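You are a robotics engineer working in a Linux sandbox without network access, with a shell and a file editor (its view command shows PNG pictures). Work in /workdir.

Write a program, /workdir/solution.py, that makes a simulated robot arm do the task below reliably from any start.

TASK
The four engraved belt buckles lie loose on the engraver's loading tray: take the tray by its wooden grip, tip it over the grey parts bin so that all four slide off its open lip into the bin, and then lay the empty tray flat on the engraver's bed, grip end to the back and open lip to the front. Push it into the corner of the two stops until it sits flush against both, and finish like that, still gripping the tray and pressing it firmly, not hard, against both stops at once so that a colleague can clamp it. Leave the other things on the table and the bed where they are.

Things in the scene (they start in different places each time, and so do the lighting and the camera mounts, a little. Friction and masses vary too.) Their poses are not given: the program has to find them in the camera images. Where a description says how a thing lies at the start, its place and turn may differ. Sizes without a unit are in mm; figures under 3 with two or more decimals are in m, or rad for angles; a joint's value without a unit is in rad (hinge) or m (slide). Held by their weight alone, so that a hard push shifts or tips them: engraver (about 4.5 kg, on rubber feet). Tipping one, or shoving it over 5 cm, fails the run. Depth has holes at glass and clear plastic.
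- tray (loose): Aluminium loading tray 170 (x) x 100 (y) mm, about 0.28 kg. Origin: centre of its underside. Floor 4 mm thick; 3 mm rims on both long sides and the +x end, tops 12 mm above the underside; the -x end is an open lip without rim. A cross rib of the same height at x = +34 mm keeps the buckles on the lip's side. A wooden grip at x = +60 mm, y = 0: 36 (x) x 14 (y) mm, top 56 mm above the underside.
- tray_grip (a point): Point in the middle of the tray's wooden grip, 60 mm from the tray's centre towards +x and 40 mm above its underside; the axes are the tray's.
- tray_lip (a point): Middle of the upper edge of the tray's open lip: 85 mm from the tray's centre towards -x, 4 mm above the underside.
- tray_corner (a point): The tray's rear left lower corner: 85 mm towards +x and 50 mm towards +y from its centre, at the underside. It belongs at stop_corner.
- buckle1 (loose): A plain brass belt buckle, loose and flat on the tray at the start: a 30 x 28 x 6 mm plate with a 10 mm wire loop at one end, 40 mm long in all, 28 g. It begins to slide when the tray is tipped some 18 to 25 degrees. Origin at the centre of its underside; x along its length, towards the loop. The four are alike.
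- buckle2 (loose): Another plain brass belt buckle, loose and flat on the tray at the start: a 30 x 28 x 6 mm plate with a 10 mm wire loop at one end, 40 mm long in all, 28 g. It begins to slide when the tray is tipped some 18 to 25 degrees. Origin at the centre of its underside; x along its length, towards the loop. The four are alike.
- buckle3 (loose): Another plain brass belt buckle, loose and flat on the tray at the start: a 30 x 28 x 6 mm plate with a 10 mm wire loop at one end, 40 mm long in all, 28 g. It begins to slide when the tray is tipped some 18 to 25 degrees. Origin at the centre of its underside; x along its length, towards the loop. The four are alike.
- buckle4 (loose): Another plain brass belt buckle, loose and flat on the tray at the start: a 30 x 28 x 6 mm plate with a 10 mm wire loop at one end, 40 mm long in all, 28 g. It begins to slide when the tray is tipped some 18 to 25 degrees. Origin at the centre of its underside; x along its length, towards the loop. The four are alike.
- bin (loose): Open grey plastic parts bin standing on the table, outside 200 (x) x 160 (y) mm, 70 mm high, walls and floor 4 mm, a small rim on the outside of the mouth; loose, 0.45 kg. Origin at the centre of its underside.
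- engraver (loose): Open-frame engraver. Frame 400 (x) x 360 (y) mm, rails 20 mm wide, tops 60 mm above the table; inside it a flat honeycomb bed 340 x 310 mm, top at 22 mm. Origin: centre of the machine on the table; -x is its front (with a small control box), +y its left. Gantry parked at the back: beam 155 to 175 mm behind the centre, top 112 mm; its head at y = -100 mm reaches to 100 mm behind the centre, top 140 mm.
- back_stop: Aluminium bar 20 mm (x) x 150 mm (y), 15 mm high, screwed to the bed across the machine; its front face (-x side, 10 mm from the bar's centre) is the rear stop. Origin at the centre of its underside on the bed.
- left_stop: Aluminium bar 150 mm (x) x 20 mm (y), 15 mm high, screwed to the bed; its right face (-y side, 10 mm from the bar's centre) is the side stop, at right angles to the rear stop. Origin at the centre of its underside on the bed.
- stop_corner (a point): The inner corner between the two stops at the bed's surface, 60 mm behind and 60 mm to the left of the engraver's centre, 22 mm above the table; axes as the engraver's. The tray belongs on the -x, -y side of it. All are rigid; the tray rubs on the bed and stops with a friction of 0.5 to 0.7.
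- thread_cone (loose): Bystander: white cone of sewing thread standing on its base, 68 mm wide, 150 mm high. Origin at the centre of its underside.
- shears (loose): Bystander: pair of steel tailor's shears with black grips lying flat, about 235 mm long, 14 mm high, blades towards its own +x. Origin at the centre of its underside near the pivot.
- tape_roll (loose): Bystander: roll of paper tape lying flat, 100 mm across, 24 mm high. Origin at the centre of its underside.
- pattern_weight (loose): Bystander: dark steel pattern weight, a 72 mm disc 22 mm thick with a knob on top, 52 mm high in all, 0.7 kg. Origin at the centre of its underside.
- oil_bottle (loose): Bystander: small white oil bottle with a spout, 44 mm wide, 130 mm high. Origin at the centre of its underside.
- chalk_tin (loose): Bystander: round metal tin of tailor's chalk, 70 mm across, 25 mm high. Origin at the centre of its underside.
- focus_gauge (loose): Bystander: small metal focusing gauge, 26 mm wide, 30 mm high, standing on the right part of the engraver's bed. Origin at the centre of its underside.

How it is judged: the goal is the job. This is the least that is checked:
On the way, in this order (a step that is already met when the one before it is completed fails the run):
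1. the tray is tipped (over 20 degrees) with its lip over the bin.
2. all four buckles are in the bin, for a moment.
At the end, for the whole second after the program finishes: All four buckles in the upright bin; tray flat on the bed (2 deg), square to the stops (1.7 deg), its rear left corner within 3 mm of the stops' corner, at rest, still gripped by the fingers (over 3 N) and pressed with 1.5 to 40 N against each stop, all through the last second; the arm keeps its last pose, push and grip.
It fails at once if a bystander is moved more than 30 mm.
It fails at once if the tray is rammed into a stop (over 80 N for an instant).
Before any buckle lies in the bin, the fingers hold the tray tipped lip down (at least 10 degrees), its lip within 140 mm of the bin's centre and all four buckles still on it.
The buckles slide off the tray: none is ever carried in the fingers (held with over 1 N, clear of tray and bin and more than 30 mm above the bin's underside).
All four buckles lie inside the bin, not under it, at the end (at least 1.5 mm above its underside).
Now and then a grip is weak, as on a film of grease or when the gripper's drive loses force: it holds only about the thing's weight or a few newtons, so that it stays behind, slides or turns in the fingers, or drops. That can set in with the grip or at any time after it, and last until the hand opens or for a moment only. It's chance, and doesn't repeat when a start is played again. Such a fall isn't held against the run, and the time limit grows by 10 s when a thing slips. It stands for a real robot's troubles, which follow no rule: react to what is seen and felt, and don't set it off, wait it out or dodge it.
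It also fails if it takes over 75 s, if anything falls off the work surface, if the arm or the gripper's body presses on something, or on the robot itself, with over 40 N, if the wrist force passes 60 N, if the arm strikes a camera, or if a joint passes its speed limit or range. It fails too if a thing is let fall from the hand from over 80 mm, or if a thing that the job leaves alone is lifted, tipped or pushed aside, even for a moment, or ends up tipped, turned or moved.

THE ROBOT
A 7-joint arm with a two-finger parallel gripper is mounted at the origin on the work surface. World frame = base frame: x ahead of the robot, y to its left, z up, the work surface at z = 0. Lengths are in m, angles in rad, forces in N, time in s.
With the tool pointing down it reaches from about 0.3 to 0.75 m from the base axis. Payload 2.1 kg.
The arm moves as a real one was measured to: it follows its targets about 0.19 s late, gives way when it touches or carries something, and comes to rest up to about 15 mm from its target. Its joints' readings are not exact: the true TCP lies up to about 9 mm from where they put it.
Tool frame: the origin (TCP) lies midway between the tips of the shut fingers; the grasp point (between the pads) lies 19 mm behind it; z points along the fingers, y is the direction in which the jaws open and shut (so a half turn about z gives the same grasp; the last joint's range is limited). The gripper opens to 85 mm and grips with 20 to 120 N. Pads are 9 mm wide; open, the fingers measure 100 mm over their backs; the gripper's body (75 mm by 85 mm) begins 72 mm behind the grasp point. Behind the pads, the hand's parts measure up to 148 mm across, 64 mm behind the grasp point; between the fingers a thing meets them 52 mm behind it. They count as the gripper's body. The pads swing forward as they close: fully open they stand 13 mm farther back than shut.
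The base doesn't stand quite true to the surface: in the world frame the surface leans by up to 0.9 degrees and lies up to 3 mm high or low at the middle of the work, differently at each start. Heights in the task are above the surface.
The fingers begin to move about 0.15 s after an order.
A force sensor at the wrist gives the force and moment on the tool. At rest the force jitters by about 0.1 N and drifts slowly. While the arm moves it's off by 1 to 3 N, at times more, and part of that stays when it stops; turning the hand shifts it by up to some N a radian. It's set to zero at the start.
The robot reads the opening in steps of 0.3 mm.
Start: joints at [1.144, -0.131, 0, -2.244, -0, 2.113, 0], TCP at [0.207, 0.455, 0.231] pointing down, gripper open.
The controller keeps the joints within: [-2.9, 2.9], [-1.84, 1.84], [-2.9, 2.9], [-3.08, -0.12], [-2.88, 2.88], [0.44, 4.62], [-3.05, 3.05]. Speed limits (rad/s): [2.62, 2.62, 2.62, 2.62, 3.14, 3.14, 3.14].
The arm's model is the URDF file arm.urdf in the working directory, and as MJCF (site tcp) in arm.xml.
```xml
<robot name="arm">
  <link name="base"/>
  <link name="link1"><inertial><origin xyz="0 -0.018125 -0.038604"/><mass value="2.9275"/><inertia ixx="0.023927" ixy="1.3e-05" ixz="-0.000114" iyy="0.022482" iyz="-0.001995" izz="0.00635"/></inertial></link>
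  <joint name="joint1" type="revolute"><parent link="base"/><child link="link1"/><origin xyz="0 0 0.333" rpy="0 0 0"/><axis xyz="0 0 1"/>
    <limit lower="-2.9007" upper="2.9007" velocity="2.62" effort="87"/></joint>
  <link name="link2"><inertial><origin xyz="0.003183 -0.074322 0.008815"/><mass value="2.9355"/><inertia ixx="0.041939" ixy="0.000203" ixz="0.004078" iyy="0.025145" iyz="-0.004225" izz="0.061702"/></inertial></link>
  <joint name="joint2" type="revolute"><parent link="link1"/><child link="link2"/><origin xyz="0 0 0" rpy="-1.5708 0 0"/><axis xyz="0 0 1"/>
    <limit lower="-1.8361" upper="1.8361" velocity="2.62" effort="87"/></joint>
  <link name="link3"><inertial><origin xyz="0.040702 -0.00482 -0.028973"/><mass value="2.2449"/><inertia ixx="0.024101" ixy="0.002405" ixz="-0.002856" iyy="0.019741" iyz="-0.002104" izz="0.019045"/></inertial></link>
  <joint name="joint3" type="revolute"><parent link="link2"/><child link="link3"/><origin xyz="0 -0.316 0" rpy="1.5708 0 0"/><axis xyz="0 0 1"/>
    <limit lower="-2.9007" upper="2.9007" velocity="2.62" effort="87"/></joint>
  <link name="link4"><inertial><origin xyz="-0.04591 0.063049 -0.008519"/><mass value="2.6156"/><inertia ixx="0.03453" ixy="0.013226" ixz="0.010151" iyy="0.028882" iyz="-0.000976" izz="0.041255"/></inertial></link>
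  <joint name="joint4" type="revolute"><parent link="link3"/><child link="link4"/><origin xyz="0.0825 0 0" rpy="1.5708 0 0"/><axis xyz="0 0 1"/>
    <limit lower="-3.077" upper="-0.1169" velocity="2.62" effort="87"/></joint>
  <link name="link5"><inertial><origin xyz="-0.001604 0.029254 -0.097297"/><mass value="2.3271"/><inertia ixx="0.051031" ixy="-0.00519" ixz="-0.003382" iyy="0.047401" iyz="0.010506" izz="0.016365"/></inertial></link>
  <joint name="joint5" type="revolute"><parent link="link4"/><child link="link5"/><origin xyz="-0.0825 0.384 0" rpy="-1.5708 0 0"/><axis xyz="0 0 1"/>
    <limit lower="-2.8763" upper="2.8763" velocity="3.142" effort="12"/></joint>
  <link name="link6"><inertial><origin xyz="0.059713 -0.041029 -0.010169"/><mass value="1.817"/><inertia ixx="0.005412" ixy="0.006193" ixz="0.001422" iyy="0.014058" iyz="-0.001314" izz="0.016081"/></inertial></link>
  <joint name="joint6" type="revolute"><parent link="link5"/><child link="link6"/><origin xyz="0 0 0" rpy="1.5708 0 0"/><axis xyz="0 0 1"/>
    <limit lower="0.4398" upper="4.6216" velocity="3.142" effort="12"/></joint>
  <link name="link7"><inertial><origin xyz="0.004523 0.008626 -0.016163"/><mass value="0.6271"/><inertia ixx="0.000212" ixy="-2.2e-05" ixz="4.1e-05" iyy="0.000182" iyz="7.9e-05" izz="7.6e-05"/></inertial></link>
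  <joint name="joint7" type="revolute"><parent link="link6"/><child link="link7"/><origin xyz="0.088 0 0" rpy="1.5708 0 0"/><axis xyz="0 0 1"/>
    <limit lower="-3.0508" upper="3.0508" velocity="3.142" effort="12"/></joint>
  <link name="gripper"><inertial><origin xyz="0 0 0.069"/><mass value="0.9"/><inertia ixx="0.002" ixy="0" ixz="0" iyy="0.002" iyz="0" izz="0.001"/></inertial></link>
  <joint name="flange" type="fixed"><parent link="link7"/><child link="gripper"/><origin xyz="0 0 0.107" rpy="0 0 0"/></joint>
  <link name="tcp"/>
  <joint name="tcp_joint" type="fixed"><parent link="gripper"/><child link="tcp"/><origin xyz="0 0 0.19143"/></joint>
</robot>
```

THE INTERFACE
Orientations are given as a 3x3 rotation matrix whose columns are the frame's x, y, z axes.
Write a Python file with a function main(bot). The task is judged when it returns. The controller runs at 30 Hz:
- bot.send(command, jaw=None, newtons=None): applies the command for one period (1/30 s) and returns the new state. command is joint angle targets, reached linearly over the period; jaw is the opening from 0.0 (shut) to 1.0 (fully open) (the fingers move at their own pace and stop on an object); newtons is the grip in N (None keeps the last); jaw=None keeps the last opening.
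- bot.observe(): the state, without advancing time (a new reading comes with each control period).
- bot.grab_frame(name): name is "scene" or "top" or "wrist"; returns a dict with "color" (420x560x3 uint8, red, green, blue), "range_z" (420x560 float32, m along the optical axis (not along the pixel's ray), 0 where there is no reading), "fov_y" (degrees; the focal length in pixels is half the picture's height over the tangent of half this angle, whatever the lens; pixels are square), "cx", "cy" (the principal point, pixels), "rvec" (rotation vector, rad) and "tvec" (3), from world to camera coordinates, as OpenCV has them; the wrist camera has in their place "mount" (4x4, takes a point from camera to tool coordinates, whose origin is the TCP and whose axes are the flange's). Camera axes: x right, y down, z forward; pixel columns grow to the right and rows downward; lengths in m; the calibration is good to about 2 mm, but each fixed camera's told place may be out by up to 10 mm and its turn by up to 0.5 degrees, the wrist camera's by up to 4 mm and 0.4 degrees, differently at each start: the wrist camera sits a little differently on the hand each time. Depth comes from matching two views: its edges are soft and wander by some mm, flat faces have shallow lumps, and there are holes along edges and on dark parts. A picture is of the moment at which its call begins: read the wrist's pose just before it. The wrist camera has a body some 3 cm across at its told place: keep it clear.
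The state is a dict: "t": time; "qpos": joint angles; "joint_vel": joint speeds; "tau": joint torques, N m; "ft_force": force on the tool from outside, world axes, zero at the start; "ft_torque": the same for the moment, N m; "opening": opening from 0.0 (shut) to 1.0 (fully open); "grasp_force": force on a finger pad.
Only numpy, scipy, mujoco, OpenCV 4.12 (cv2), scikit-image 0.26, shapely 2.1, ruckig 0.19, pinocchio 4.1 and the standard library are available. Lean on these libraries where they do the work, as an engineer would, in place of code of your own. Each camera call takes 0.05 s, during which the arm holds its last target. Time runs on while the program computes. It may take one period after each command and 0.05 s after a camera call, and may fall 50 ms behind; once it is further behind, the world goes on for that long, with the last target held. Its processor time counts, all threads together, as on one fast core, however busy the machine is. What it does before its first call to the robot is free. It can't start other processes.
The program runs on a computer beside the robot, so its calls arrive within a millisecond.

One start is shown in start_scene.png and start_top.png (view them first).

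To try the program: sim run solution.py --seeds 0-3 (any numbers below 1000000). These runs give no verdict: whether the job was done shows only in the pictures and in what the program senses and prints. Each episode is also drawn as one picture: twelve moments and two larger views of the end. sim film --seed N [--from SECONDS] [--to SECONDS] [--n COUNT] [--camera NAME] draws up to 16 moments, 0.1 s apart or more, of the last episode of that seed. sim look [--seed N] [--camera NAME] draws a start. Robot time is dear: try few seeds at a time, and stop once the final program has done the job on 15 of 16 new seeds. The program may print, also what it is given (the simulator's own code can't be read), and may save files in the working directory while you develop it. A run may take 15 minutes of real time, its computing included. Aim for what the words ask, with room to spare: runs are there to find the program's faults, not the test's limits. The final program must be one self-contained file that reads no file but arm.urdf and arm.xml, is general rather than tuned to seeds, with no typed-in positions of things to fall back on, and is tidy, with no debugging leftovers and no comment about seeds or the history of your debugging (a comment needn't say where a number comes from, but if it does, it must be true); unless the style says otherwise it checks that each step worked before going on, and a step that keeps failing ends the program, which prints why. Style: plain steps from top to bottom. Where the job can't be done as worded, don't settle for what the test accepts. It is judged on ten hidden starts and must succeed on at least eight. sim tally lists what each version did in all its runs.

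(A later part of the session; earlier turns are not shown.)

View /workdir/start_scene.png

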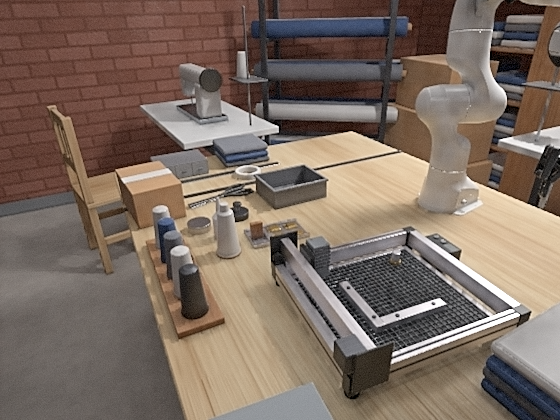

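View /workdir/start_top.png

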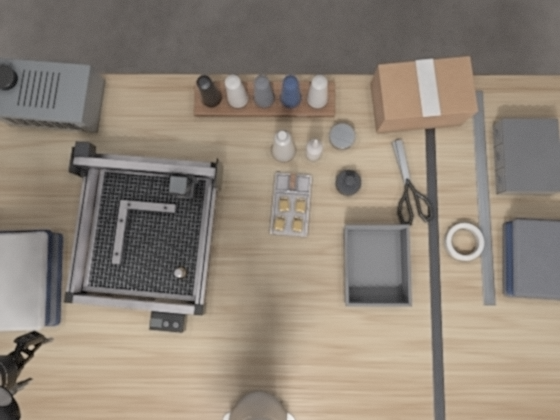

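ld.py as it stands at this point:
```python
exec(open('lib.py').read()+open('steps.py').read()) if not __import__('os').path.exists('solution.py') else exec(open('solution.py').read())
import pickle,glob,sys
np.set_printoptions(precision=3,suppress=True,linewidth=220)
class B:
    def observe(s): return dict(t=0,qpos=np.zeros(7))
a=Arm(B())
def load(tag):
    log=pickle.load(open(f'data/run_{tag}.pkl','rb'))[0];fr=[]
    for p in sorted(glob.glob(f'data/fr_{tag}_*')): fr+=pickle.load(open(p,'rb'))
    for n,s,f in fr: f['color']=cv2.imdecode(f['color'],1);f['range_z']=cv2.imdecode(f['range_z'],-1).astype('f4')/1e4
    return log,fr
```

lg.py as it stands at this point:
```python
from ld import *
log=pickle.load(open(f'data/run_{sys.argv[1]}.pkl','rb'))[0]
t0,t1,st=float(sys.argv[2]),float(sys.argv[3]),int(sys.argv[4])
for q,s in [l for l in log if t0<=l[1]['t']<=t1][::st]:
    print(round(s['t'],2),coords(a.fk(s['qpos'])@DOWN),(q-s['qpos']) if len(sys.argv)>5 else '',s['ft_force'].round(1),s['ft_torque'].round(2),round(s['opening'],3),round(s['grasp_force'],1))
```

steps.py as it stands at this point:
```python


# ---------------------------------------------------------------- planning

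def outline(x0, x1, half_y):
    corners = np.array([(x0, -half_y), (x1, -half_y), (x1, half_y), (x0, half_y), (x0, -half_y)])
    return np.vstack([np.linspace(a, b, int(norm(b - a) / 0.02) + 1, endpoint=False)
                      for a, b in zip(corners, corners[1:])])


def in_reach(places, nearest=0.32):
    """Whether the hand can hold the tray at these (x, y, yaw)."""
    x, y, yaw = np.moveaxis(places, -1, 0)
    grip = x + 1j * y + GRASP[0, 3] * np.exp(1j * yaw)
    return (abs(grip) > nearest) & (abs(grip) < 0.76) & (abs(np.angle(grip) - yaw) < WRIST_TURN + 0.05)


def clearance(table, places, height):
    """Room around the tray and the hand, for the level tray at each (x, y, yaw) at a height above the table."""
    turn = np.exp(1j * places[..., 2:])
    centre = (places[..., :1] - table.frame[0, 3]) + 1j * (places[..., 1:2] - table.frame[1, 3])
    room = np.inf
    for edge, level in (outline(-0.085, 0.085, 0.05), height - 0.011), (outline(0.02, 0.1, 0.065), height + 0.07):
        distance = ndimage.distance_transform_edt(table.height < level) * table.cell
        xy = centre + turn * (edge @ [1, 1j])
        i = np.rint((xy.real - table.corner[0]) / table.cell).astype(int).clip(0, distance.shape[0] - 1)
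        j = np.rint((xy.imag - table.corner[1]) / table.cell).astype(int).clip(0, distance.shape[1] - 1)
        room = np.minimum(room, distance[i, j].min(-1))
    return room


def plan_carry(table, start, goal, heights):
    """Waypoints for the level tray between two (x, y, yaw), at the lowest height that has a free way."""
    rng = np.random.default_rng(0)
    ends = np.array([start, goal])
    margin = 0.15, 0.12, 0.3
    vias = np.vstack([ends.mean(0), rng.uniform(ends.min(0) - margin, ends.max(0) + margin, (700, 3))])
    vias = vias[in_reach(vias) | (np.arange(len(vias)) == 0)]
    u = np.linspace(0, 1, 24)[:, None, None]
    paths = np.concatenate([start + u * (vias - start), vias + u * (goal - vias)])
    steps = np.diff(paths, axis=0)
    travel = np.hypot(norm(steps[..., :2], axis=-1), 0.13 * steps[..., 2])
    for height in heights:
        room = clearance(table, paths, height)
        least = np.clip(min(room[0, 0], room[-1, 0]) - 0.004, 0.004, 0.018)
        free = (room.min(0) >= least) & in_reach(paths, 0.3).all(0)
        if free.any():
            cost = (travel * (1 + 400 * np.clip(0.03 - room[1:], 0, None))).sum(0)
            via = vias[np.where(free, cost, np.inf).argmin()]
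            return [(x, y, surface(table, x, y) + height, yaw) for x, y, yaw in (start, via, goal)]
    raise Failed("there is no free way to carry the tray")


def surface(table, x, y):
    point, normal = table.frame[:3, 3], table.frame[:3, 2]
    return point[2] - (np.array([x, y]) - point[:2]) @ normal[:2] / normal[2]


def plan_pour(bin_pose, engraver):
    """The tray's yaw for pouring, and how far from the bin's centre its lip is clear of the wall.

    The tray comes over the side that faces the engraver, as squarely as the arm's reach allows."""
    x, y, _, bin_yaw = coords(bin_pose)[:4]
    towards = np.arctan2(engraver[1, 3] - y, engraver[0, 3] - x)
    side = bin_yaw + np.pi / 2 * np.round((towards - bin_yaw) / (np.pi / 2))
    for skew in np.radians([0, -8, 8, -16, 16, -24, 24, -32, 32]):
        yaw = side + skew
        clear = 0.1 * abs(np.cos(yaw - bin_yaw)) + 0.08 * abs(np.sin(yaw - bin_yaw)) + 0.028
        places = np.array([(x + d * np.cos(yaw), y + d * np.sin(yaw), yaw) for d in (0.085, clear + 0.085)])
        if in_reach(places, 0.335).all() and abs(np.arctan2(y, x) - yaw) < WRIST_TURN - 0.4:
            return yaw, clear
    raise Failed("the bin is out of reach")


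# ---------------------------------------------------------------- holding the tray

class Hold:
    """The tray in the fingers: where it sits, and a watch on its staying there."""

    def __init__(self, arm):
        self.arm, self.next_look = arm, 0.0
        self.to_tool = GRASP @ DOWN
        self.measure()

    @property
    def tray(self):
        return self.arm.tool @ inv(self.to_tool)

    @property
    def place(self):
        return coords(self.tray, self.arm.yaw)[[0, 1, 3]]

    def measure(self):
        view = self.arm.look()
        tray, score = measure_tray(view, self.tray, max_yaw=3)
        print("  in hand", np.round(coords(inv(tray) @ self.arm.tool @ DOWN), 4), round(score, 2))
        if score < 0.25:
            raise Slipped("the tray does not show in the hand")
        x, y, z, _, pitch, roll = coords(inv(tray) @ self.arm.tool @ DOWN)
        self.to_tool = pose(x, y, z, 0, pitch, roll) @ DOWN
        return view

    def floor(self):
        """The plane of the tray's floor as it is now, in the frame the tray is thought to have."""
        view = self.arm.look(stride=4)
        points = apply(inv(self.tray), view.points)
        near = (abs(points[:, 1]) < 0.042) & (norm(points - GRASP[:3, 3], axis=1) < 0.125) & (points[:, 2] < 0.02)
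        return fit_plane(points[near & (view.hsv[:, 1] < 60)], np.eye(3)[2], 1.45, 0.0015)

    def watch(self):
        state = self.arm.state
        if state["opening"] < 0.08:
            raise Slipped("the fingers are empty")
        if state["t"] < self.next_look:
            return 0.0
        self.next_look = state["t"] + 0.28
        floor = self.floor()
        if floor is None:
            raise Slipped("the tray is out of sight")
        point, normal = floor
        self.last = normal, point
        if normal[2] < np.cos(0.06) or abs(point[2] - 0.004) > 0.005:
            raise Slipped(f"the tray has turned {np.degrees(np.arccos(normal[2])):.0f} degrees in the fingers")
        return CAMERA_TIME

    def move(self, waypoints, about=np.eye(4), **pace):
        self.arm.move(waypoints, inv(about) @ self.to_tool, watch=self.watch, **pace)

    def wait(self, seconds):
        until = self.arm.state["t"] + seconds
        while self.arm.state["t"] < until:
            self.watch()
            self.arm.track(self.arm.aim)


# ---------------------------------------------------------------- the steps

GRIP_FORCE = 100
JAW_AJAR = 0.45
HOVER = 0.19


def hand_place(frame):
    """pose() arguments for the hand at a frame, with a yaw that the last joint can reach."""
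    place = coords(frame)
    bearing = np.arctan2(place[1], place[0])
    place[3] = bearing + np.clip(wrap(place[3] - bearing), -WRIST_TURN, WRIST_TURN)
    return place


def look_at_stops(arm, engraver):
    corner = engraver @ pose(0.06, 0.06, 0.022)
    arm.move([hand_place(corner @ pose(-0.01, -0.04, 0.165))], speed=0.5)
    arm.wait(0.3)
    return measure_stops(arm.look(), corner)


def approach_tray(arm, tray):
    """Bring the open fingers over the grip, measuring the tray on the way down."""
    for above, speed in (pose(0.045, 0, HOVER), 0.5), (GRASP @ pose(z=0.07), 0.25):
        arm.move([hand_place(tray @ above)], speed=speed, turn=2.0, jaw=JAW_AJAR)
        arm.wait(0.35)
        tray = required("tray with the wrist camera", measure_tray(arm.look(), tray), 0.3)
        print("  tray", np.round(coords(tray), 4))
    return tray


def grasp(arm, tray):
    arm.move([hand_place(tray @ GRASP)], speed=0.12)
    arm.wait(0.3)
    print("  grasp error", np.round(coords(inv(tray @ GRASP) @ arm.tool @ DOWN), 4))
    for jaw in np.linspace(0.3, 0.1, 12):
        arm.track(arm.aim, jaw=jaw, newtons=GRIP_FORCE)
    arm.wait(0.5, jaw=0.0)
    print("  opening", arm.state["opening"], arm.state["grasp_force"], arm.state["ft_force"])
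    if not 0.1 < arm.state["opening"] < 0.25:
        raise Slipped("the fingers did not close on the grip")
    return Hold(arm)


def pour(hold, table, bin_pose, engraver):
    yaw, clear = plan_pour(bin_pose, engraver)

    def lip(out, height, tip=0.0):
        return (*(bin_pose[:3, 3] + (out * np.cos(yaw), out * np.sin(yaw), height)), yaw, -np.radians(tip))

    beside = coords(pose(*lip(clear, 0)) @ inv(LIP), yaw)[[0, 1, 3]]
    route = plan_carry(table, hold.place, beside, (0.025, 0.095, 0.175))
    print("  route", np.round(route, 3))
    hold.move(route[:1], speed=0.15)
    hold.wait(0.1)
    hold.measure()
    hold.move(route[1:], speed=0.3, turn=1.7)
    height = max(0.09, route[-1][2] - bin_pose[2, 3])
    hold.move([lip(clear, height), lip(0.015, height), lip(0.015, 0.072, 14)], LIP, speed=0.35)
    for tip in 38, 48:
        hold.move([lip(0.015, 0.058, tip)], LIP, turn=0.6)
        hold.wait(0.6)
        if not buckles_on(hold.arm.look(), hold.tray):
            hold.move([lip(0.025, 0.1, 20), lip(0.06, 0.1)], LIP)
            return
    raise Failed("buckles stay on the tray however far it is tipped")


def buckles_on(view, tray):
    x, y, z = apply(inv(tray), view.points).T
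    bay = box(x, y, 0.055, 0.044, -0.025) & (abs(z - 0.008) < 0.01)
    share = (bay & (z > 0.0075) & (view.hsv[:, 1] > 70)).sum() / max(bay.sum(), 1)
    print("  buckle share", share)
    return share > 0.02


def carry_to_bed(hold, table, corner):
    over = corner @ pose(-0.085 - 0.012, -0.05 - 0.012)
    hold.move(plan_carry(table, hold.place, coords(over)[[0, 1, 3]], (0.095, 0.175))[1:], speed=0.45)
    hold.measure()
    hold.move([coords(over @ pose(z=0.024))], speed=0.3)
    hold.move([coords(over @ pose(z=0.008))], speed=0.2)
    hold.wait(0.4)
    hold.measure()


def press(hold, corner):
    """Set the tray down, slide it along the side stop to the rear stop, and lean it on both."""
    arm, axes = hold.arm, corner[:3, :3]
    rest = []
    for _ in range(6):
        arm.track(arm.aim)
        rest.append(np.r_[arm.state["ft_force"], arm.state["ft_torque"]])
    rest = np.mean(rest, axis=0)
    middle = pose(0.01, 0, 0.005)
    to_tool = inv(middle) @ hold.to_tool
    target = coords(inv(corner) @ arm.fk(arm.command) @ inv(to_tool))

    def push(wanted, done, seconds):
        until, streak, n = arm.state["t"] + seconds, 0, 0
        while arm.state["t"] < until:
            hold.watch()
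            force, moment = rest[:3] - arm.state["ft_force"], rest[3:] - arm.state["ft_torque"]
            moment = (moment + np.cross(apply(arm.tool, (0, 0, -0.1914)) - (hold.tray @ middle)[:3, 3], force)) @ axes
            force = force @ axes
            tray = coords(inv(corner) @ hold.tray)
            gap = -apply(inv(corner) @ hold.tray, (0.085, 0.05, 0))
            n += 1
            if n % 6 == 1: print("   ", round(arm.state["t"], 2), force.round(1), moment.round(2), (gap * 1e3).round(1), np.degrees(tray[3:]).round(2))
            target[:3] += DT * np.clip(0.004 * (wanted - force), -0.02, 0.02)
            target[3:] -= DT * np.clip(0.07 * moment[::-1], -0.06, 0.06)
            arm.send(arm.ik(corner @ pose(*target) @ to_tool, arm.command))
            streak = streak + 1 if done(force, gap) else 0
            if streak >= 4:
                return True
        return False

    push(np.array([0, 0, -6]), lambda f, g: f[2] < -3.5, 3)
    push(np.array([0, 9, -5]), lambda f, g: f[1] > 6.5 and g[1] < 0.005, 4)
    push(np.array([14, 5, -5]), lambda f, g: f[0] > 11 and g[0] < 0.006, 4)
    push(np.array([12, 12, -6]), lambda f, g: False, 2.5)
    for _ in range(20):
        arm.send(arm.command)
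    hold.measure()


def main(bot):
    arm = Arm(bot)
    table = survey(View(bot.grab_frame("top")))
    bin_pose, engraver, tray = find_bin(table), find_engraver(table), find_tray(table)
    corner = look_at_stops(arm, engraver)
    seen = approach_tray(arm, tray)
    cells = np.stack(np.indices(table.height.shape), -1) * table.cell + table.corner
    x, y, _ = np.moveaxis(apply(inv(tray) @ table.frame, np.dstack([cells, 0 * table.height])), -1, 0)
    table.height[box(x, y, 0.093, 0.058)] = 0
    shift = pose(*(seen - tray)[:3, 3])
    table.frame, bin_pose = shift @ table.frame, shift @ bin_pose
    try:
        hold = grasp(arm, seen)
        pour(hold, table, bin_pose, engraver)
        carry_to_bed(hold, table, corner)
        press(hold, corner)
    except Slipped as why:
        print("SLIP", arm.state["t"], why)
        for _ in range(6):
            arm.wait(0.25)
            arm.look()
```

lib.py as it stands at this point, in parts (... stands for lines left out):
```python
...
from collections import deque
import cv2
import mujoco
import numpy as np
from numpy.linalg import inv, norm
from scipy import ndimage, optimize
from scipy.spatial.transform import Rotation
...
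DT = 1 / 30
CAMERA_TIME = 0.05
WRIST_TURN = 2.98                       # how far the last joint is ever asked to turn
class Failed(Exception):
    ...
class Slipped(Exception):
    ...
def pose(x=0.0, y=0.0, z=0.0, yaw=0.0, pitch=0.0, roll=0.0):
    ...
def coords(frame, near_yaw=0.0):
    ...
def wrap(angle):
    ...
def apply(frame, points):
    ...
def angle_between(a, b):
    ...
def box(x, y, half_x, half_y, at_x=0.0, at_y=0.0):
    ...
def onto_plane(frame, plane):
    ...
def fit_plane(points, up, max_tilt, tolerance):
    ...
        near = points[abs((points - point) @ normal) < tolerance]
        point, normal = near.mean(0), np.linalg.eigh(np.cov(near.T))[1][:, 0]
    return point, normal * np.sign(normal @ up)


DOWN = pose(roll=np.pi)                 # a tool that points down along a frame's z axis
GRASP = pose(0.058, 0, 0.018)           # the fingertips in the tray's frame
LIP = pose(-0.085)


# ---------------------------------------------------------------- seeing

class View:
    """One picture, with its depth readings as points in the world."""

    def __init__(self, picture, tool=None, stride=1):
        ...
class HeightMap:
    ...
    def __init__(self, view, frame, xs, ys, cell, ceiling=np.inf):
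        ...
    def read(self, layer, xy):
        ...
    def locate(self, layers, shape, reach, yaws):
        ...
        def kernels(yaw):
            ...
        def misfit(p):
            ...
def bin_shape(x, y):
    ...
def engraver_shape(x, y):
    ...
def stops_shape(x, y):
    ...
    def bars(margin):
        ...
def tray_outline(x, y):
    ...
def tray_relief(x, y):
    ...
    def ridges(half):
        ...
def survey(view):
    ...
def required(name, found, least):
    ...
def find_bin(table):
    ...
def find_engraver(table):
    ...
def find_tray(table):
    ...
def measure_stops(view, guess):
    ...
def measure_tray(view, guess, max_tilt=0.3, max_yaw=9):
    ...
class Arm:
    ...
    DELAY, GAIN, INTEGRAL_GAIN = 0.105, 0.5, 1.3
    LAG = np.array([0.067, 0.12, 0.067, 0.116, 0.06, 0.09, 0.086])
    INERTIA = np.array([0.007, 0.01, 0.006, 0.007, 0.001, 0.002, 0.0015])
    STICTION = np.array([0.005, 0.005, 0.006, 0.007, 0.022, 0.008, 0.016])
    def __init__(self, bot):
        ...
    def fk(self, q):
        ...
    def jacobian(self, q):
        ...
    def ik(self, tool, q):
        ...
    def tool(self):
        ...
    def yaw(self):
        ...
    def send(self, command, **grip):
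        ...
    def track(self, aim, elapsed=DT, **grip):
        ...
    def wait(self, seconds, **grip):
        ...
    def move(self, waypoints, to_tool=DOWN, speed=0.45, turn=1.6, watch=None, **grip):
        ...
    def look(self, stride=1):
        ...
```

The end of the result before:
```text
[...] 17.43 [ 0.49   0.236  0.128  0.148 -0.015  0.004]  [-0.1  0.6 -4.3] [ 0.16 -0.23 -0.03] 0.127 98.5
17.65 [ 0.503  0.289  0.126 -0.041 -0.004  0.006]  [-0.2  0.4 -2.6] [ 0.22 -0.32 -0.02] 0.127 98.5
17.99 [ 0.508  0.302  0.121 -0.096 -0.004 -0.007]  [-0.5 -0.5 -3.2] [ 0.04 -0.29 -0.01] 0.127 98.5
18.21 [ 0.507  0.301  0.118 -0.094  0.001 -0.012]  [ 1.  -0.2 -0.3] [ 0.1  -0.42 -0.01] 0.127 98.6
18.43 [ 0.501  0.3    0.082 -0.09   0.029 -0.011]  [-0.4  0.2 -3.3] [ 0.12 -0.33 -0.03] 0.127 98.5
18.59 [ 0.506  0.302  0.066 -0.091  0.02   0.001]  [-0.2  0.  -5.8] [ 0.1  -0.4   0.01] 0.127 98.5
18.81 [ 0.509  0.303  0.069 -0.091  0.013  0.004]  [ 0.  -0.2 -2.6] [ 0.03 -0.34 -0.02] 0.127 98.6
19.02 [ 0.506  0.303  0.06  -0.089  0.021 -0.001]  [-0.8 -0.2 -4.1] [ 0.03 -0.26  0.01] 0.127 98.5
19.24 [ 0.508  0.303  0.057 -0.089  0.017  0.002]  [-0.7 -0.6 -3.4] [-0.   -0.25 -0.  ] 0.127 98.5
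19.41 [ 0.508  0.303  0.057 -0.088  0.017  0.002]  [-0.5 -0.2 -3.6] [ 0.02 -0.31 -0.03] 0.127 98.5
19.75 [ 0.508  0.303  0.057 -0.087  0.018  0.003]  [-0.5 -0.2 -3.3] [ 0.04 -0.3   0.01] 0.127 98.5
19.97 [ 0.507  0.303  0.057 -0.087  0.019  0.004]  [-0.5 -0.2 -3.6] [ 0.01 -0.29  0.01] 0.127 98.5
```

```bash
cd /workdir; cat > t4.py <<'E'
from ld import *
log,fr=load(56833)
o=[];o2=[]
for t in (8.0,12.6,13.73,14.3):
    n,s,f=min(fr[1:],key=lambda x:abs(x[1]['t']-t))
    z=f['range_z'];f2=dict(f);f2['range_z']=np.where(z>0,z,.01);v=View(f2,GRASP@DOWN);h=v.points[:,2].reshape(z.shape)
    o.append(f['color'][:,100:460,::-1]);o2.append(cv2.applyColorMap(np.clip((h+.006)/.018*255,0,255).astype('u1'),cv2.COLORMAP_TURBO)[:,100:460])
    print(t,np.array([np.median(h[r:r+10,265:285]) for r in range(0,200,20)])*1e3,np.array([np.median(h[r:r+10,215:235]) for r in range(0,280,20)])*1e3)
cv2.imwrite('m.png',np.vstack([np.hstack(o),np.hstack(o2)]))
E
python t4.py; python lg.py 56833 13.3 14.3 1
```

View /workdir/m.png

```text
8.0 [1.59  1.253 0.951 0.93  1.161 1.111 0.941 1.007 0.938 1.023] [5.635 3.973 1.085 1.043 7.528 7.51  7.541 6.207 3.825 0.842 6.467 0.934 0.791 0.813]
12.6 [1.184 0.712 0.225 0.402 0.636 0.581 0.481 0.63  0.528 0.641] [5.527 2.295 0.384 0.202 6.798 6.894 7.043 5.912 3.456 0.665 6.509 0.597 0.633 0.796]
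13.73 [-0.7   -0.364 -0.433 -0.332 -0.205 -0.122 -0.07   0.198  0.132  0.347] [-0.733 -0.452 -0.416 -0.431 -0.201 -0.026  0.027  0.054  0.066  0.385  5.578  0.491  0.559  0.673]
14.3 [-4.054 -3.486 -3.304 -2.977 -2.544 -2.301 -1.899 -1.611 -1.281 -0.947] [-4.043 -3.575 -3.398 -3.063 -2.705 -2.464 -2.229 -1.747 -1.539 -0.971  5.301 -0.246  0.131  0.574]
13.32 [ 0.328 -0.205  0.143  1.433 -0.386 -0.006]  [ 0.6  0.3 -4.5] [-1.07  0.12 -0.02] 0.127 97.9
13.35 [ 0.328 -0.206  0.144  1.433 -0.403 -0.007]  [ 0.1  0.2 -5.5] [-0.94  0.1  -0.01] 0.127 97.9
13.38 [ 0.328 -0.207  0.146  1.434 -0.422 -0.006]  [ 0.4 -0.2 -5.1] [-0.97  0.16  0.  ] 0.127 97.9
13.42 [ 0.328 -0.208  0.148  1.436 -0.442 -0.006]  [-0.7 -0.3 -4.4] [-1.01  0.2   0.01] 0.127 97.9
13.45 [ 0.328 -0.209  0.15   1.438 -0.462 -0.007]  [-0.6 -0.  -4.3] [-1.02  0.19  0.01] 0.127 97.9
13.53 [ 0.328 -0.211  0.154  1.442 -0.511 -0.008]  [ 0.2  0.9 -4.3] [-1.04  0.16  0.01] 0.127 97.9
13.57 [ 0.329 -0.213  0.155  1.443 -0.527 -0.008]  [-0.2  0.4 -4.2] [-1.03  0.16  0.01] 0.127 97.9
13.6 [ 0.329 -0.215  0.156  1.443 -0.54  -0.009]  [-0.1 -0.9 -4.5] [-1.28  0.12 -0.02] 0.127 97.9
13.63 [ 0.329 -0.216  0.157  1.443 -0.555 -0.009]  [ 0.4 -0.6 -3.8] [-1.23  0.12 -0.02] 0.127 98.0
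13.67 [ 0.329 -0.218  0.158  1.443 -0.57  -0.009]  [ 0.3 -0.4 -3.8] [-1.24  0.15 -0.03] 0.127 98.0
13.7 [ 0.329 -0.219  0.159  1.443 -0.584 -0.01 ]  [ 0.1 -0.6 -3.6] [-1.27  0.15 -0.01] 0.127 98.6
13.73 [ 0.329 -0.221  0.16   1.442 -0.597 -0.01 ]  [-0.  -0.3 -3.7] [-1.33  0.18 -0.  ] 0.127 98.6
13.82 [ 0.328 -0.225  0.161  1.442 -0.624 -0.011]  [-0.  -0.7 -3.4] [-1.31  0.19  0.01] 0.127 99.0
13.85 [ 0.328 -0.226  0.162  1.441 -0.632 -0.012]  [ 0.1 -1.1 -3.8] [-1.37  0.22  0.01] 0.127 98.8
13.88 [ 0.328 -0.227  0.162  1.441 -0.638 -0.012]  [-0.3 -0.3 -3.4] [-1.44  0.23 -0.01] 0.127 99.4
13.92 [ 0.328 -0.229  0.162  1.44  -0.643 -0.012]  [ 0.1 -0.6 -2.9] [-1.44  0.22  0.  ] 0.127 99.4
13.95 [ 0.328 -0.23   0.162  1.439 -0.646 -0.011]  [-0.2 -0.6 -3.4] [-1.45  0.23  0.  ] 0.127 98.8
13.98 [ 0.328 -0.23   0.162  1.438 -0.648 -0.01 ]  [-0.2 -0.5 -3.4] [-1.47  0.28  0.03] 0.127 98.8
14.02 [ 0.328 -0.23   0.162  1.437 -0.65  -0.009]  [-0.3 -0.8 -3.5] [-1.45  0.26  0.  ] 0.127 98.8
14.1 [ 0.328 -0.23   0.161  1.437 -0.651 -0.007]  [ 0.1  0.  -3.5] [-1.4   0.26  0.02] 0.127 98.7
14.13 [ 0.328 -0.23   0.161  1.437 -0.652 -0.007]  [ 0.2  0.  -3.4] [-1.43  0.21  0.  ] 0.127 98.7
14.17 [ 0.328 -0.23   0.161  1.438 -0.652 -0.007]  [ 0.8  0.1 -3.3] [-1.4   0.18 -0.01] 0.127 98.7
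14.2 [ 0.328 -0.23   0.161  1.438 -0.652 -0.007]  [ 0.2  0.1 -3.5] [-1.37  0.23  0.01] 0.127 98.7
14.23 [ 0.328 -0.23   0.161  1.438 -0.652 -0.007]  [ 0.1  0.1 -3.3] [-1.4   0.19  0.01] 0.127 98.7
14.27 [ 0.328 -0.23   0.161  1.438 -0.652 -0.007]  [ 0.  -0.  -3.3] [-1.43  0.2  -0.  ] 0.127 98.7
14.3 [ 0.328 -0.23   0.161  1.438 -0.652 -0.007]  [ 0.4  0.2 -3.4] [-1.41  0.2  -0.  ] 0.127 98.7
```

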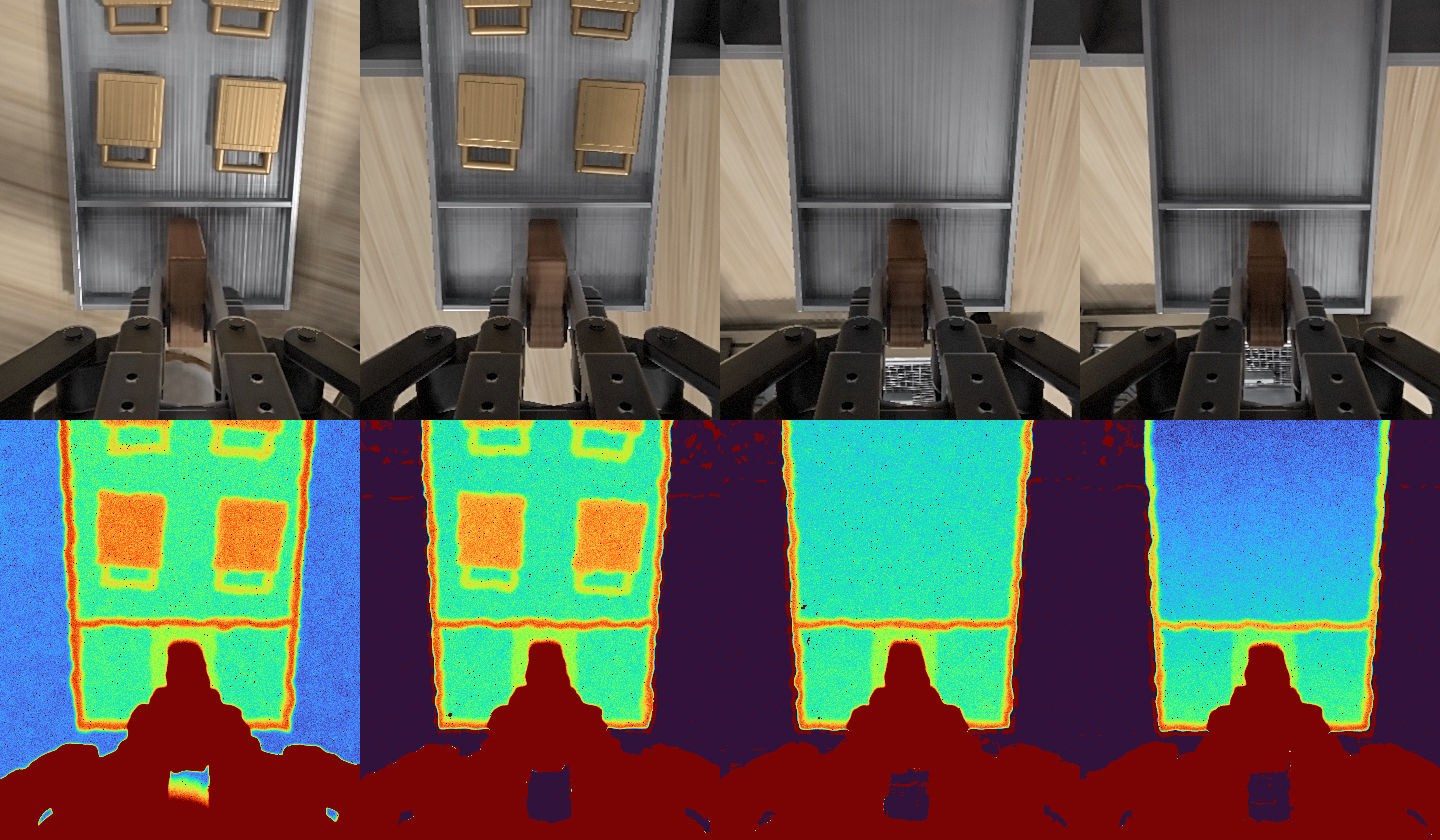

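```bash
cd /workdir; python - <<'E'
s=open('steps.py').read()
a=s.index("class Hold:");b=s.index("# ---------------------------------------------------------------- the steps")
s=s[:a]+'''class Hold:
    """The tray in the fingers: where it sits, and a watch on its staying there."""

    def __init__(self, arm):
        self.arm, self.next_look = arm, 0.0
        self.to_tool = GRASP @ DOWN
        if not self.sense():
            raise Slipped("the tray does not show in the hand")
        self.taken = self.to_tool

    @property
    def tray(self):
        return self.arm.tool @ inv(self.to_tool)

    @property
    def place(self):
        return coords(self.tray, self.arm.yaw)[[0, 1, 3]]

    def sense(self):
        """Update the tray's pose in the hand from its floor and rib. The jaws fix its y and its yaw."""
        view = self.arm.look(stride=3)
        points = apply(inv(self.arm.tool @ DOWN), view.points[view.hsv[:, 1] < 60])
        points = points[(abs(points[:, 1]) < 0.042) & (points[:, 2] < 0.012) & (norm(points, axis=1) < 0.11)]
        floor = fit_plane(points, np.eye(3)[2], 1.45, 0.0012)
        if floor is None:
            return False
        tray = onto_plane(pose(z=PAD), floor) @ pose(-apply(self.to_tool, (0, 0, -PAD))[0], 0, -0.004)
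        x, y, z = apply(inv(tray), points).T
        rib = box(x, abs(y), 0.02, 0.011, 0.03, 0.031) & (abs(z - 0.0105) < 0.003)
        if rib.sum() > 10:
            tray = tray @ pose(np.median(x[rib]) - 0.034)
        self.to_tool = inv(tray) @ DOWN
        return True

    def watch(self):
        state = self.arm.state
        if state["opening"] < 0.08:
            raise Slipped("the fingers are empty")
        if state["t"] < self.next_look:
            return 0.0
        self.next_look = state["t"] + 0.28
        if not self.sense():
            raise Slipped("the tray is out of sight")
        turned = angle_between(self.to_tool[:3, 2], self.taken[:3, 2])
        slid = norm(apply(self.to_tool, (0, 0, -PAD)) - apply(self.taken, (0, 0, -PAD)))
        self.info = turned, slid
        if turned > 0.09 or slid > 0.007:
            raise Slipped(f"the tray has turned {np.degrees(turned):.0f} degrees and slid {slid * 1000:.0f} mm")
        return CAMERA_TIME

    def move(self, waypoints, about=np.eye(4), **pace):
        self.arm.move(waypoints, inv(about) @ self.to_tool, watch=self.watch, **pace)

    def wait(self, seconds):
        until = self.arm.state["t"] + seconds
        while self.arm.state["t"] < until:
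            self.watch()
            self.arm.track(self.arm.aim)


'''+s[b:]
s=s.replace("    hold.measure()\n","")
s=s.replace("-0.1914","-0.255").replace("target[3:] -= DT * np.clip(0.07 * moment[::-1], -0.06, 0.06)","target[3:] -= DT * np.clip(0.08 * moment[::-1] + (1.0, 2.5, 2.5) * tray[3:], -0.08, 0.08)")
s=s.replace("n % 6 == 1: print(","n % 14 == 1: print(").replace("np.degrees(tray[3:]).round(2))","np.degrees(tray[3:]).round(2), np.round(hold.info,4))")
s=s.replace("""        for _ in range(6):
            arm.wait(0.25)
            arm.look()""","""        for _ in range(8):
            arm.wait(0.2)
            print(hold.sense(), coords(hold.to_tool @ DOWN).round(3), arm.state["opening"], arm.state["grasp_force"])""")
open('steps.py','w').write(s)
s=open('lib.py').read()
s=s.replace("LIP = pose(-0.085)\n","LIP = pose(-0.085)\nPAD = 0.019                             # from the fingertips back to the middle of the pads\n")
open('lib.py','w').write(s)
E
cat lib.py steps.py harness.py > dev.py; sim run dev.py --seeds 3-6
```

```text
seed 3: ran (29.73 s, 1.55 s of it while the program computed)
  peaks (forces smoothed over 0.04 s; joint_speed as a share of its limit): {'wrist_N': 21.02, 'joint_speed': 0.71}
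  printed:
      tray [ 0.4848 -0.0051  0.      0.9987 -0.0182 -0.0323]
      tray [ 0.4831 -0.004  -0.0001  0.9987 -0.0191 -0.0331]
      grasp error [ 0.0003 -0.001   0.0026  0.0006 -0.0007 -0.0028]
      opening 0.1606206088992974 8.379954546689987 [ 0.54075623 -0.16713982  0.29651756]
      route [[ 0.483 -0.005  0.025  1.   ]
     [ 0.404 -0.122  0.024  1.32 ]
     [ 0.373 -0.164  0.024  1.451]]
      buckle share 0.0
        18.99 [-0.  0. -0.] [-0.01 -0.02  0.02] [10.8 12.  -9.3] [ 0.07  0.15 -0.32] [0.0358 0.0029]
        19.56 [-0.3 -0.2 -0. ] [ 0.05 -0.07  0.  ] [12.3 12.9 -4.8] [ 0.07  0.06 -0.26] [0.0353 0.0029]
        19.99 [ 1.5  0.9 -5.9] [-0.06  0.1  -0.01] [12.2 12.6 -3.3] [0.05 0.15 0.03] [0.0307 0.0028]
        20.56 [-0.5  0.7 -3.2] [ 0.09 -0.21 -0.03] [12.  10.6 -3.6] [0.2  0.02 0.2 ] [0.0287 0.0028]
        21.12 [-0.8  0.9 -4.2] [ 0.12 -0.15 -0.04] [16.4  4.2 -3.4] [0.79 0.16 0.05] [0.0264 0.0029]
        21.69 [ 1.4  5.  -7.6] [ 0.13 -0.06  0.07] [17.  -1.  -3.7] [0.43 0.12 0.1 ] [0.0257 0.0028]
        22.23 [ 0.1  7.4 -5.4] [-0.   -0.04  0.05] [16.8 -1.  -3.6] [ 0.07  0.16 -0.04] [0.0272 0.0028]
        22.79 [ 3.2  6.3 -5.7] [0.01 0.1  0.01] [16.6 -0.9 -3.7] [ 0.04  0.12 -0.17] [0.0323 0.0028]
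        23.36 [ 2.8  6.1 -5.1] [-0.06 -0.11 -0.11] [10.1 -0.8 -3.6] [-0.23  0.05 -0.09] [0.0295 0.0028]
        23.93 [ 6.2  5.  -5.8] [-0.04  0.13 -0.15] [ 5.  -0.4 -3.2] [-0.42  0.22 -0.35] [0.0301 0.0029]
        24.49 [10.1  4.6 -6.1] [-0.15  0.19 -0.03] [ 5.  -0.6 -3.4] [-0.02  0.23 -0.32] [0.0329 0.0029]
        24.84 [11.5  4.2 -5.6] [-0.11  0.1  -0.  ] [ 4.9 -0.7 -3.5] [ 0.11  0.24 -0.3 ] [0.0331 0.0029]
        25.41 [11.7  6.5 -6.1] [-0.08  0.09  0.11] [ 4.9 -0.8 -3.5] [ 0.16  0.32 -0.39] [0.032  0.0028]
        25.98 [11.6  8.7 -5.9] [-0.09  0.1   0.2 ] [ 4.9 -1.  -3.5] [ 0.16  0.39 -0.3 ] [0.0306 0.0029]
        26.54 [11.8  9.8 -6.2] [-0.02  0.11  0.24] [ 5.  -1.  -3.5] [ 0.17  0.35 -0.35] [0.0312 0.0029]
        27.11 [13.5 12.  -7.3] [-0.01  0.13  0.31] [ 4.9 -1.2 -3.6] [ 0.16  0.33 -0.28] [0.0311 0.0029]
    tag 100352
seed 4: ran (30.71 s, 1.49 s of it while the program computed)
  peaks (forces smoothed over 0.04 s; joint_speed as a share of its limit): {'wrist_N': 21.53, 'joint_speed': 0.67}
  printed:
      tray [ 0.5236 -0.1043  0.0002  0.0625 -0.0117 -0.0145]
      tray [ 0.5224 -0.1032  0.0003  0.0733 -0.0107 -0.0175]
      grasp error [ 0.0021  0.      0.0029 -0.0002 -0.0028  0.0019]
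      opening 0.13447306791569086 97.8403252627038 [-0.9501118   1.31526937  2.88173205]
      route [[ 0.521 -0.103  0.025  0.073]
     [ 0.389 -0.137  0.027  1.475]
     [ 0.375 -0.168  0.027  1.603]]
      buckle share 0.0
        19.93 [0.  0.  0.1] [ 0.01 -0.01  0.  ] [10.8 12.3 -8.4] [-0.22  0.24 -0.43] [0.0249 0.0004]
        20.5 [ 0.   0.3 -0.3] [-0.07  0.03  0.02] [11.3 12.6 -5.6] [-0.2  -0.   -0.29] [0.0249 0.0004]
        21.0 [ 0.9  0.7 -4.8] [-0.2  -0.02  0.  ] [11.2 12.1 -3.6] [ 0.1 -0.  -0.1] [0.0215 0.0004]
        21.57 [ 0.7  1.2 -4.2] [-0.04  0.   -0.  ] [11.2 11.8 -3.8] [0.15 0.06 0.02] [0.02   0.0004]
        22.13 [-0.8  1.  -4.5] [ 0.1  -0.17 -0.01] [14.1  6.2 -3.8] [0.68 0.12 0.06] [0.0165 0.0004]
        22.7 [ 1.   4.5 -6.3] [ 0.   -0.09  0.12] [14.3  0.9 -3.8] [ 1.07  0.18 -0.03] [0.015  0.0003]
        23.27 [ 1.2  7.3 -6.9] [-0.07  0.07  0.3 ] [14.3  0.7 -3.8] [ 0.22  0.17 -0.04] [0.019  0.0004]
        23.83 [ 2.8  5.8 -4.8] [-0.06  0.04  0.19] [13.9  0.8 -4.1] [-0.19  0.04 -0.02] [0.0221 0.0004]
        24.4 [ 3.   5.5 -4.6] [-0.03 -0.03  0.06] [ 6.5  1.2 -3.8] [-0.48  0.04 -0.24] [0.0201 0.0003]
        24.97 [ 7.3  5.7 -5.7] [-0.09  0.25 -0.03] [ 4.6  1.5 -3.7] [-0.83  0.2  -0.26] [0.0245 0.0003]
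        25.53 [10.4  5.5 -5.7] [-0.07  0.17  0.04] [ 4.4  1.4 -3.9] [-0.75  0.36 -0.19] [0.0246 0.0003]
        25.82 [11.2  5.2 -5.5] [-0.01  0.1   0.07] [ 4.5  1.4 -3.9] [-0.65  0.49 -0.2 ] [0.0228 0.0003]
        26.38 [11.7  7.3 -5.8] [0.02 0.11 0.15] [ 4.5  1.3 -3.8] [-0.61  0.56 -0.29] [0.0215 0.0004]
        26.95 [11.1  9.5 -5.9] [0.02 0.1  0.26] [ 4.6  1.1 -3.8] [-0.6   0.56 -0.25] [0.0214 0.0004]
        27.52 [11.8 11.4 -6.4] [0.01 0.15 0.35] [ 4.5  1.1 -3.8] [-0.59  0.54 -0.32] [0.0216 0.0003]
        28.08 [13.8 13.4 -7.7] [0.03 0.18 0.41] [ 4.4  0.8 -4. ] [-0.59  0.51 -0.17] [0.0216 0.0003]
    tag 75690
seed 5: ran (34.77 s, 1.55 s of it while the program computed)
  peaks (forces smoothed over 0.04 s; joint_speed as a share of its limit): {'wrist_N': 21.41, 'joint_speed': 0.67}
  printed:
      tray [ 0.6261 -0.1154 -0.0024 -2.7558  0.0146  0.007 ]
      tray [ 0.6238 -0.1136 -0.0016 -2.7558  0.015   0.0077]
      grasp error [-0.0008 -0.0004  0.0038 -0.0045  0.0044  0.0015]
      opening 0.13447306791569086 97.72186514666245 [-0.27108432 -0.10432387  2.37297548]
      route [[ 0.625 -0.112  0.023 -2.756]
     [ 0.387 -0.073  0.024  1.321]
     [ 0.341 -0.116  0.024  1.504]]
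      buckle share 0.0
        24.13 [0.1 0.1 0.1] [-0.02  0.01  0.01] [10.3 12.7 -9.1] [-0.18  0.2  -0.43] [0.0233 0.0006]
        24.7 [-0.  -0.2 -0. ] [0.07 0.   0.  ] [11.5 12.8 -5.5] [-0.06  0.   -0.26] [0.0242 0.0005]
        25.27 [ 0.6  0.9 -4.9] [-0.09  0.02  0.01] [11.6 12.4 -4.4] [0.05 0.08 0.07] [0.0226 0.0004]
        25.35 [ 1.   0.9 -5.5] [-0.12  0.02 -0.02] [11.6 12.4 -4.3] [0.06 0.07 0.13] [0.0226 0.0004]
        25.92 [-0.1  1.4 -3.9] [ 0.04 -0.05  0.01] [11.4 11.3 -4.5] [0.14 0.   0.25] [0.0213 0.0005]
        26.48 [-1.1  1.3 -4.5] [ 0.08 -0.16  0.  ] [14.5  4.4 -4.3] [0.76 0.13 0.17] [0.0171 0.0005]
        27.05 [ 0.4  5.3 -5.7] [ 0.01 -0.19  0.13] [15.3 -0.3 -4.5] [0.82 0.07 0.21] [0.0175 0.0006]
        27.47 [ 0.4  7.2 -5.6] [0.03 0.03 0.07] [15.1 -0.2 -4.4] [0.36 0.2  0.04] [0.0188 0.0005]
        28.03 [ 3.5  6.5 -5.8] [0.   0.23 0.01] [14.9 -0.1 -4.5] [ 0.24  0.21 -0.12] [0.0224 0.0005]
        28.6 [ 3.8  5.7 -4.9] [ 0.06  0.11 -0.08] [ 9.1  0.  -4.5] [ 0.08 -0.01 -0.13] [0.0225 0.0004]
        29.17 [ 7.1  5.8 -5.8] [-0.16  0.24 -0.07] [ 5.2  0.2 -4.3] [-0.04  0.3  -0.27] [0.0212 0.0005]
        29.73 [10.7  5.  -5.9] [-0.22  0.21 -0.14] [ 4.6  0.4 -4.5] [-0.06  0.1  -0.31] [0.0269 0.0004]
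        29.98 [11.4  4.6 -5.9] [-0.13  0.19 -0.16] [ 4.8  0.4 -4.4] [-0.07  0.28 -0.3 ] [0.0242 0.0006]
        30.55 [11.2  6.8 -5.6] [-0.11  0.2  -0.04] [ 4.8  0.2 -4.4] [-0.04  0.3  -0.33] [0.0237 0.0005]
        31.12 [11.3  8.9 -5.7] [-0.08  0.22  0.08] [ 4.7  0.1 -4.4] [-0.03  0.31 -0.35] [0.0235 0.0005]
        31.68 [13.7 11.3 -7.2] [-0.07  0.23  0.17] [ 4.8 -0.2 -4.6] [-0.03  0.28 -0.27] [0.0237 0.0006]
        32.25 [13.3 12.1 -8.5] [ 0.25 -0.06  0.17] [ 4.5 -0.4 -4.9] [-0.02 -0.06 -0.11] [0.0228 0.0006]
    tag 88741
seed 6: ran (31.23 s, 1.35 s of it while the program computed)
  peaks (forces smoothed over 0.04 s; joint_speed as a share of its limit): {'wrist_N': 21.31, 'joint_speed': 0.69}
  printed:
      tray [ 0.603  -0.0277  0.0104  2.3183  0.0102 -0.0061]
      tray [ 0.6006 -0.0259  0.0098  2.3183  0.0092 -0.0048]
      grasp error [-0.0002 -0.0007  0.0037  0.0022  0.0016 -0.0052]
      opening 0.12326697892271662 97.92803724443147 [-2.40890835  0.2686221   4.88853236]
      route [[ 0.601 -0.025  0.035  2.32 ]
     [ 0.44  -0.098  0.037  1.679]
     [ 0.324 -0.209  0.038  1.595]]
      buckle share 0.0
        20.51 [0.2 0.1 0.2] [-0.02  0.02 -0.  ] [10.6 12.9 -8.5] [-0.14  0.23 -0.48] [0.0288 0.0003]
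        21.07 [-0.2  0.3  0.2] [-0.09 -0.08  0.01] [11.4 12.6 -5.6] [-0.04 -0.01 -0.23] [0.0291 0.0004]
        21.64 [ 0.6  0.8 -4.3] [-0.01  0.03  0.02] [12.1 12.4 -2.3] [0.02 0.1  0.1 ] [0.0266 0.0004]
        21.76 [ 0.9  1.  -5.2] [-0.01  0.06  0.02] [12.1 12.4 -2.3] [0.02 0.09 0.1 ] [0.0266 0.0004]
        22.32 [ 0.4  1.4 -3.7] [0.09 0.13 0.  ] [12.  10.9 -2.5] [ 0.12 -0.07  0.15] [0.027  0.0004]
        22.89 [-0.9  1.5 -5.1] [ 0.21 -0.09 -0.03] [15.4  4.3 -2.4] [0.77 0.04 0.07] [0.024  0.0003]
        23.46 [ 0.6  6.1 -7.1] [ 0.11 -0.09  0.17] [15.5  1.1 -2.5] [0.58 0.03 0.08] [0.023  0.0003]
        23.81 [ 0.2  6.8 -5.2] [ 0.01 -0.06  0.2 ] [15.5  1.  -2.5] [-0.04  0.1  -0.  ] [0.0227 0.0003]
        24.38 [ 3.1  6.2 -5.5] [-0.08  0.08  0.14] [15.2  1.1 -2.6] [-0.19  0.15 -0.08] [0.0269 0.0003]
        24.94 [ 2.8  5.8 -5.1] [-0.1  -0.1   0.05] [ 8.4  1.3 -2.6] [-0.45 -0.02 -0.01] [0.0256 0.0004]
        25.51 [ 6.5  5.4 -5.6] [-0.2   0.13  0.  ] [ 4.4  1.7 -2.1] [-0.61  0.33 -0.32] [0.0259 0.0004]
        26.07 [10.3  4.7 -5.9] [-0.23  0.09 -0.  ] [ 4.   1.8 -2.3] [-0.6   0.31 -0.34] [0.0284 0.0004]
        26.43 [11.4  4.3 -5.8] [0.03 0.   0.02] [ 4.   1.6 -2.6] [-0.45  0.47 -0.18] [0.028  0.0004]
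        26.99 [11.5  7.  -5.8] [-0.03  0.03  0.14] [ 4.1  1.5 -2.3] [-0.4   0.71 -0.29] [0.0248 0.0004]
        27.56 [11.3  9.  -5.9] [0.03 0.03 0.21] [ 4.   1.4 -2.4] [-0.39  0.65 -0.34] [0.0261 0.0003]
        28.12 [12.  11.  -6.3] [0.02 0.03 0.31] [ 4.1  1.2 -2.4] [-0.38  0.64 -0.34] [0.0259 0.0004]
        28.69 [13.8 12.8 -7.4] [0.09 0.   0.39] [ 4.   1.  -2.6] [-0.37  0.66 -0.24] [0.0249 0.0004]
    tag 106045
seed 3 drawn, picture: /workdir/pics/film_19_3.png
seed 4 drawn, picture: /workdir/pics/film_19_4.png
seed 5 drawn, picture: /workdir/pics/film_19_5.png
seed 6 drawn, picture: /workdir/pics/film_19_6.png
4 run
```

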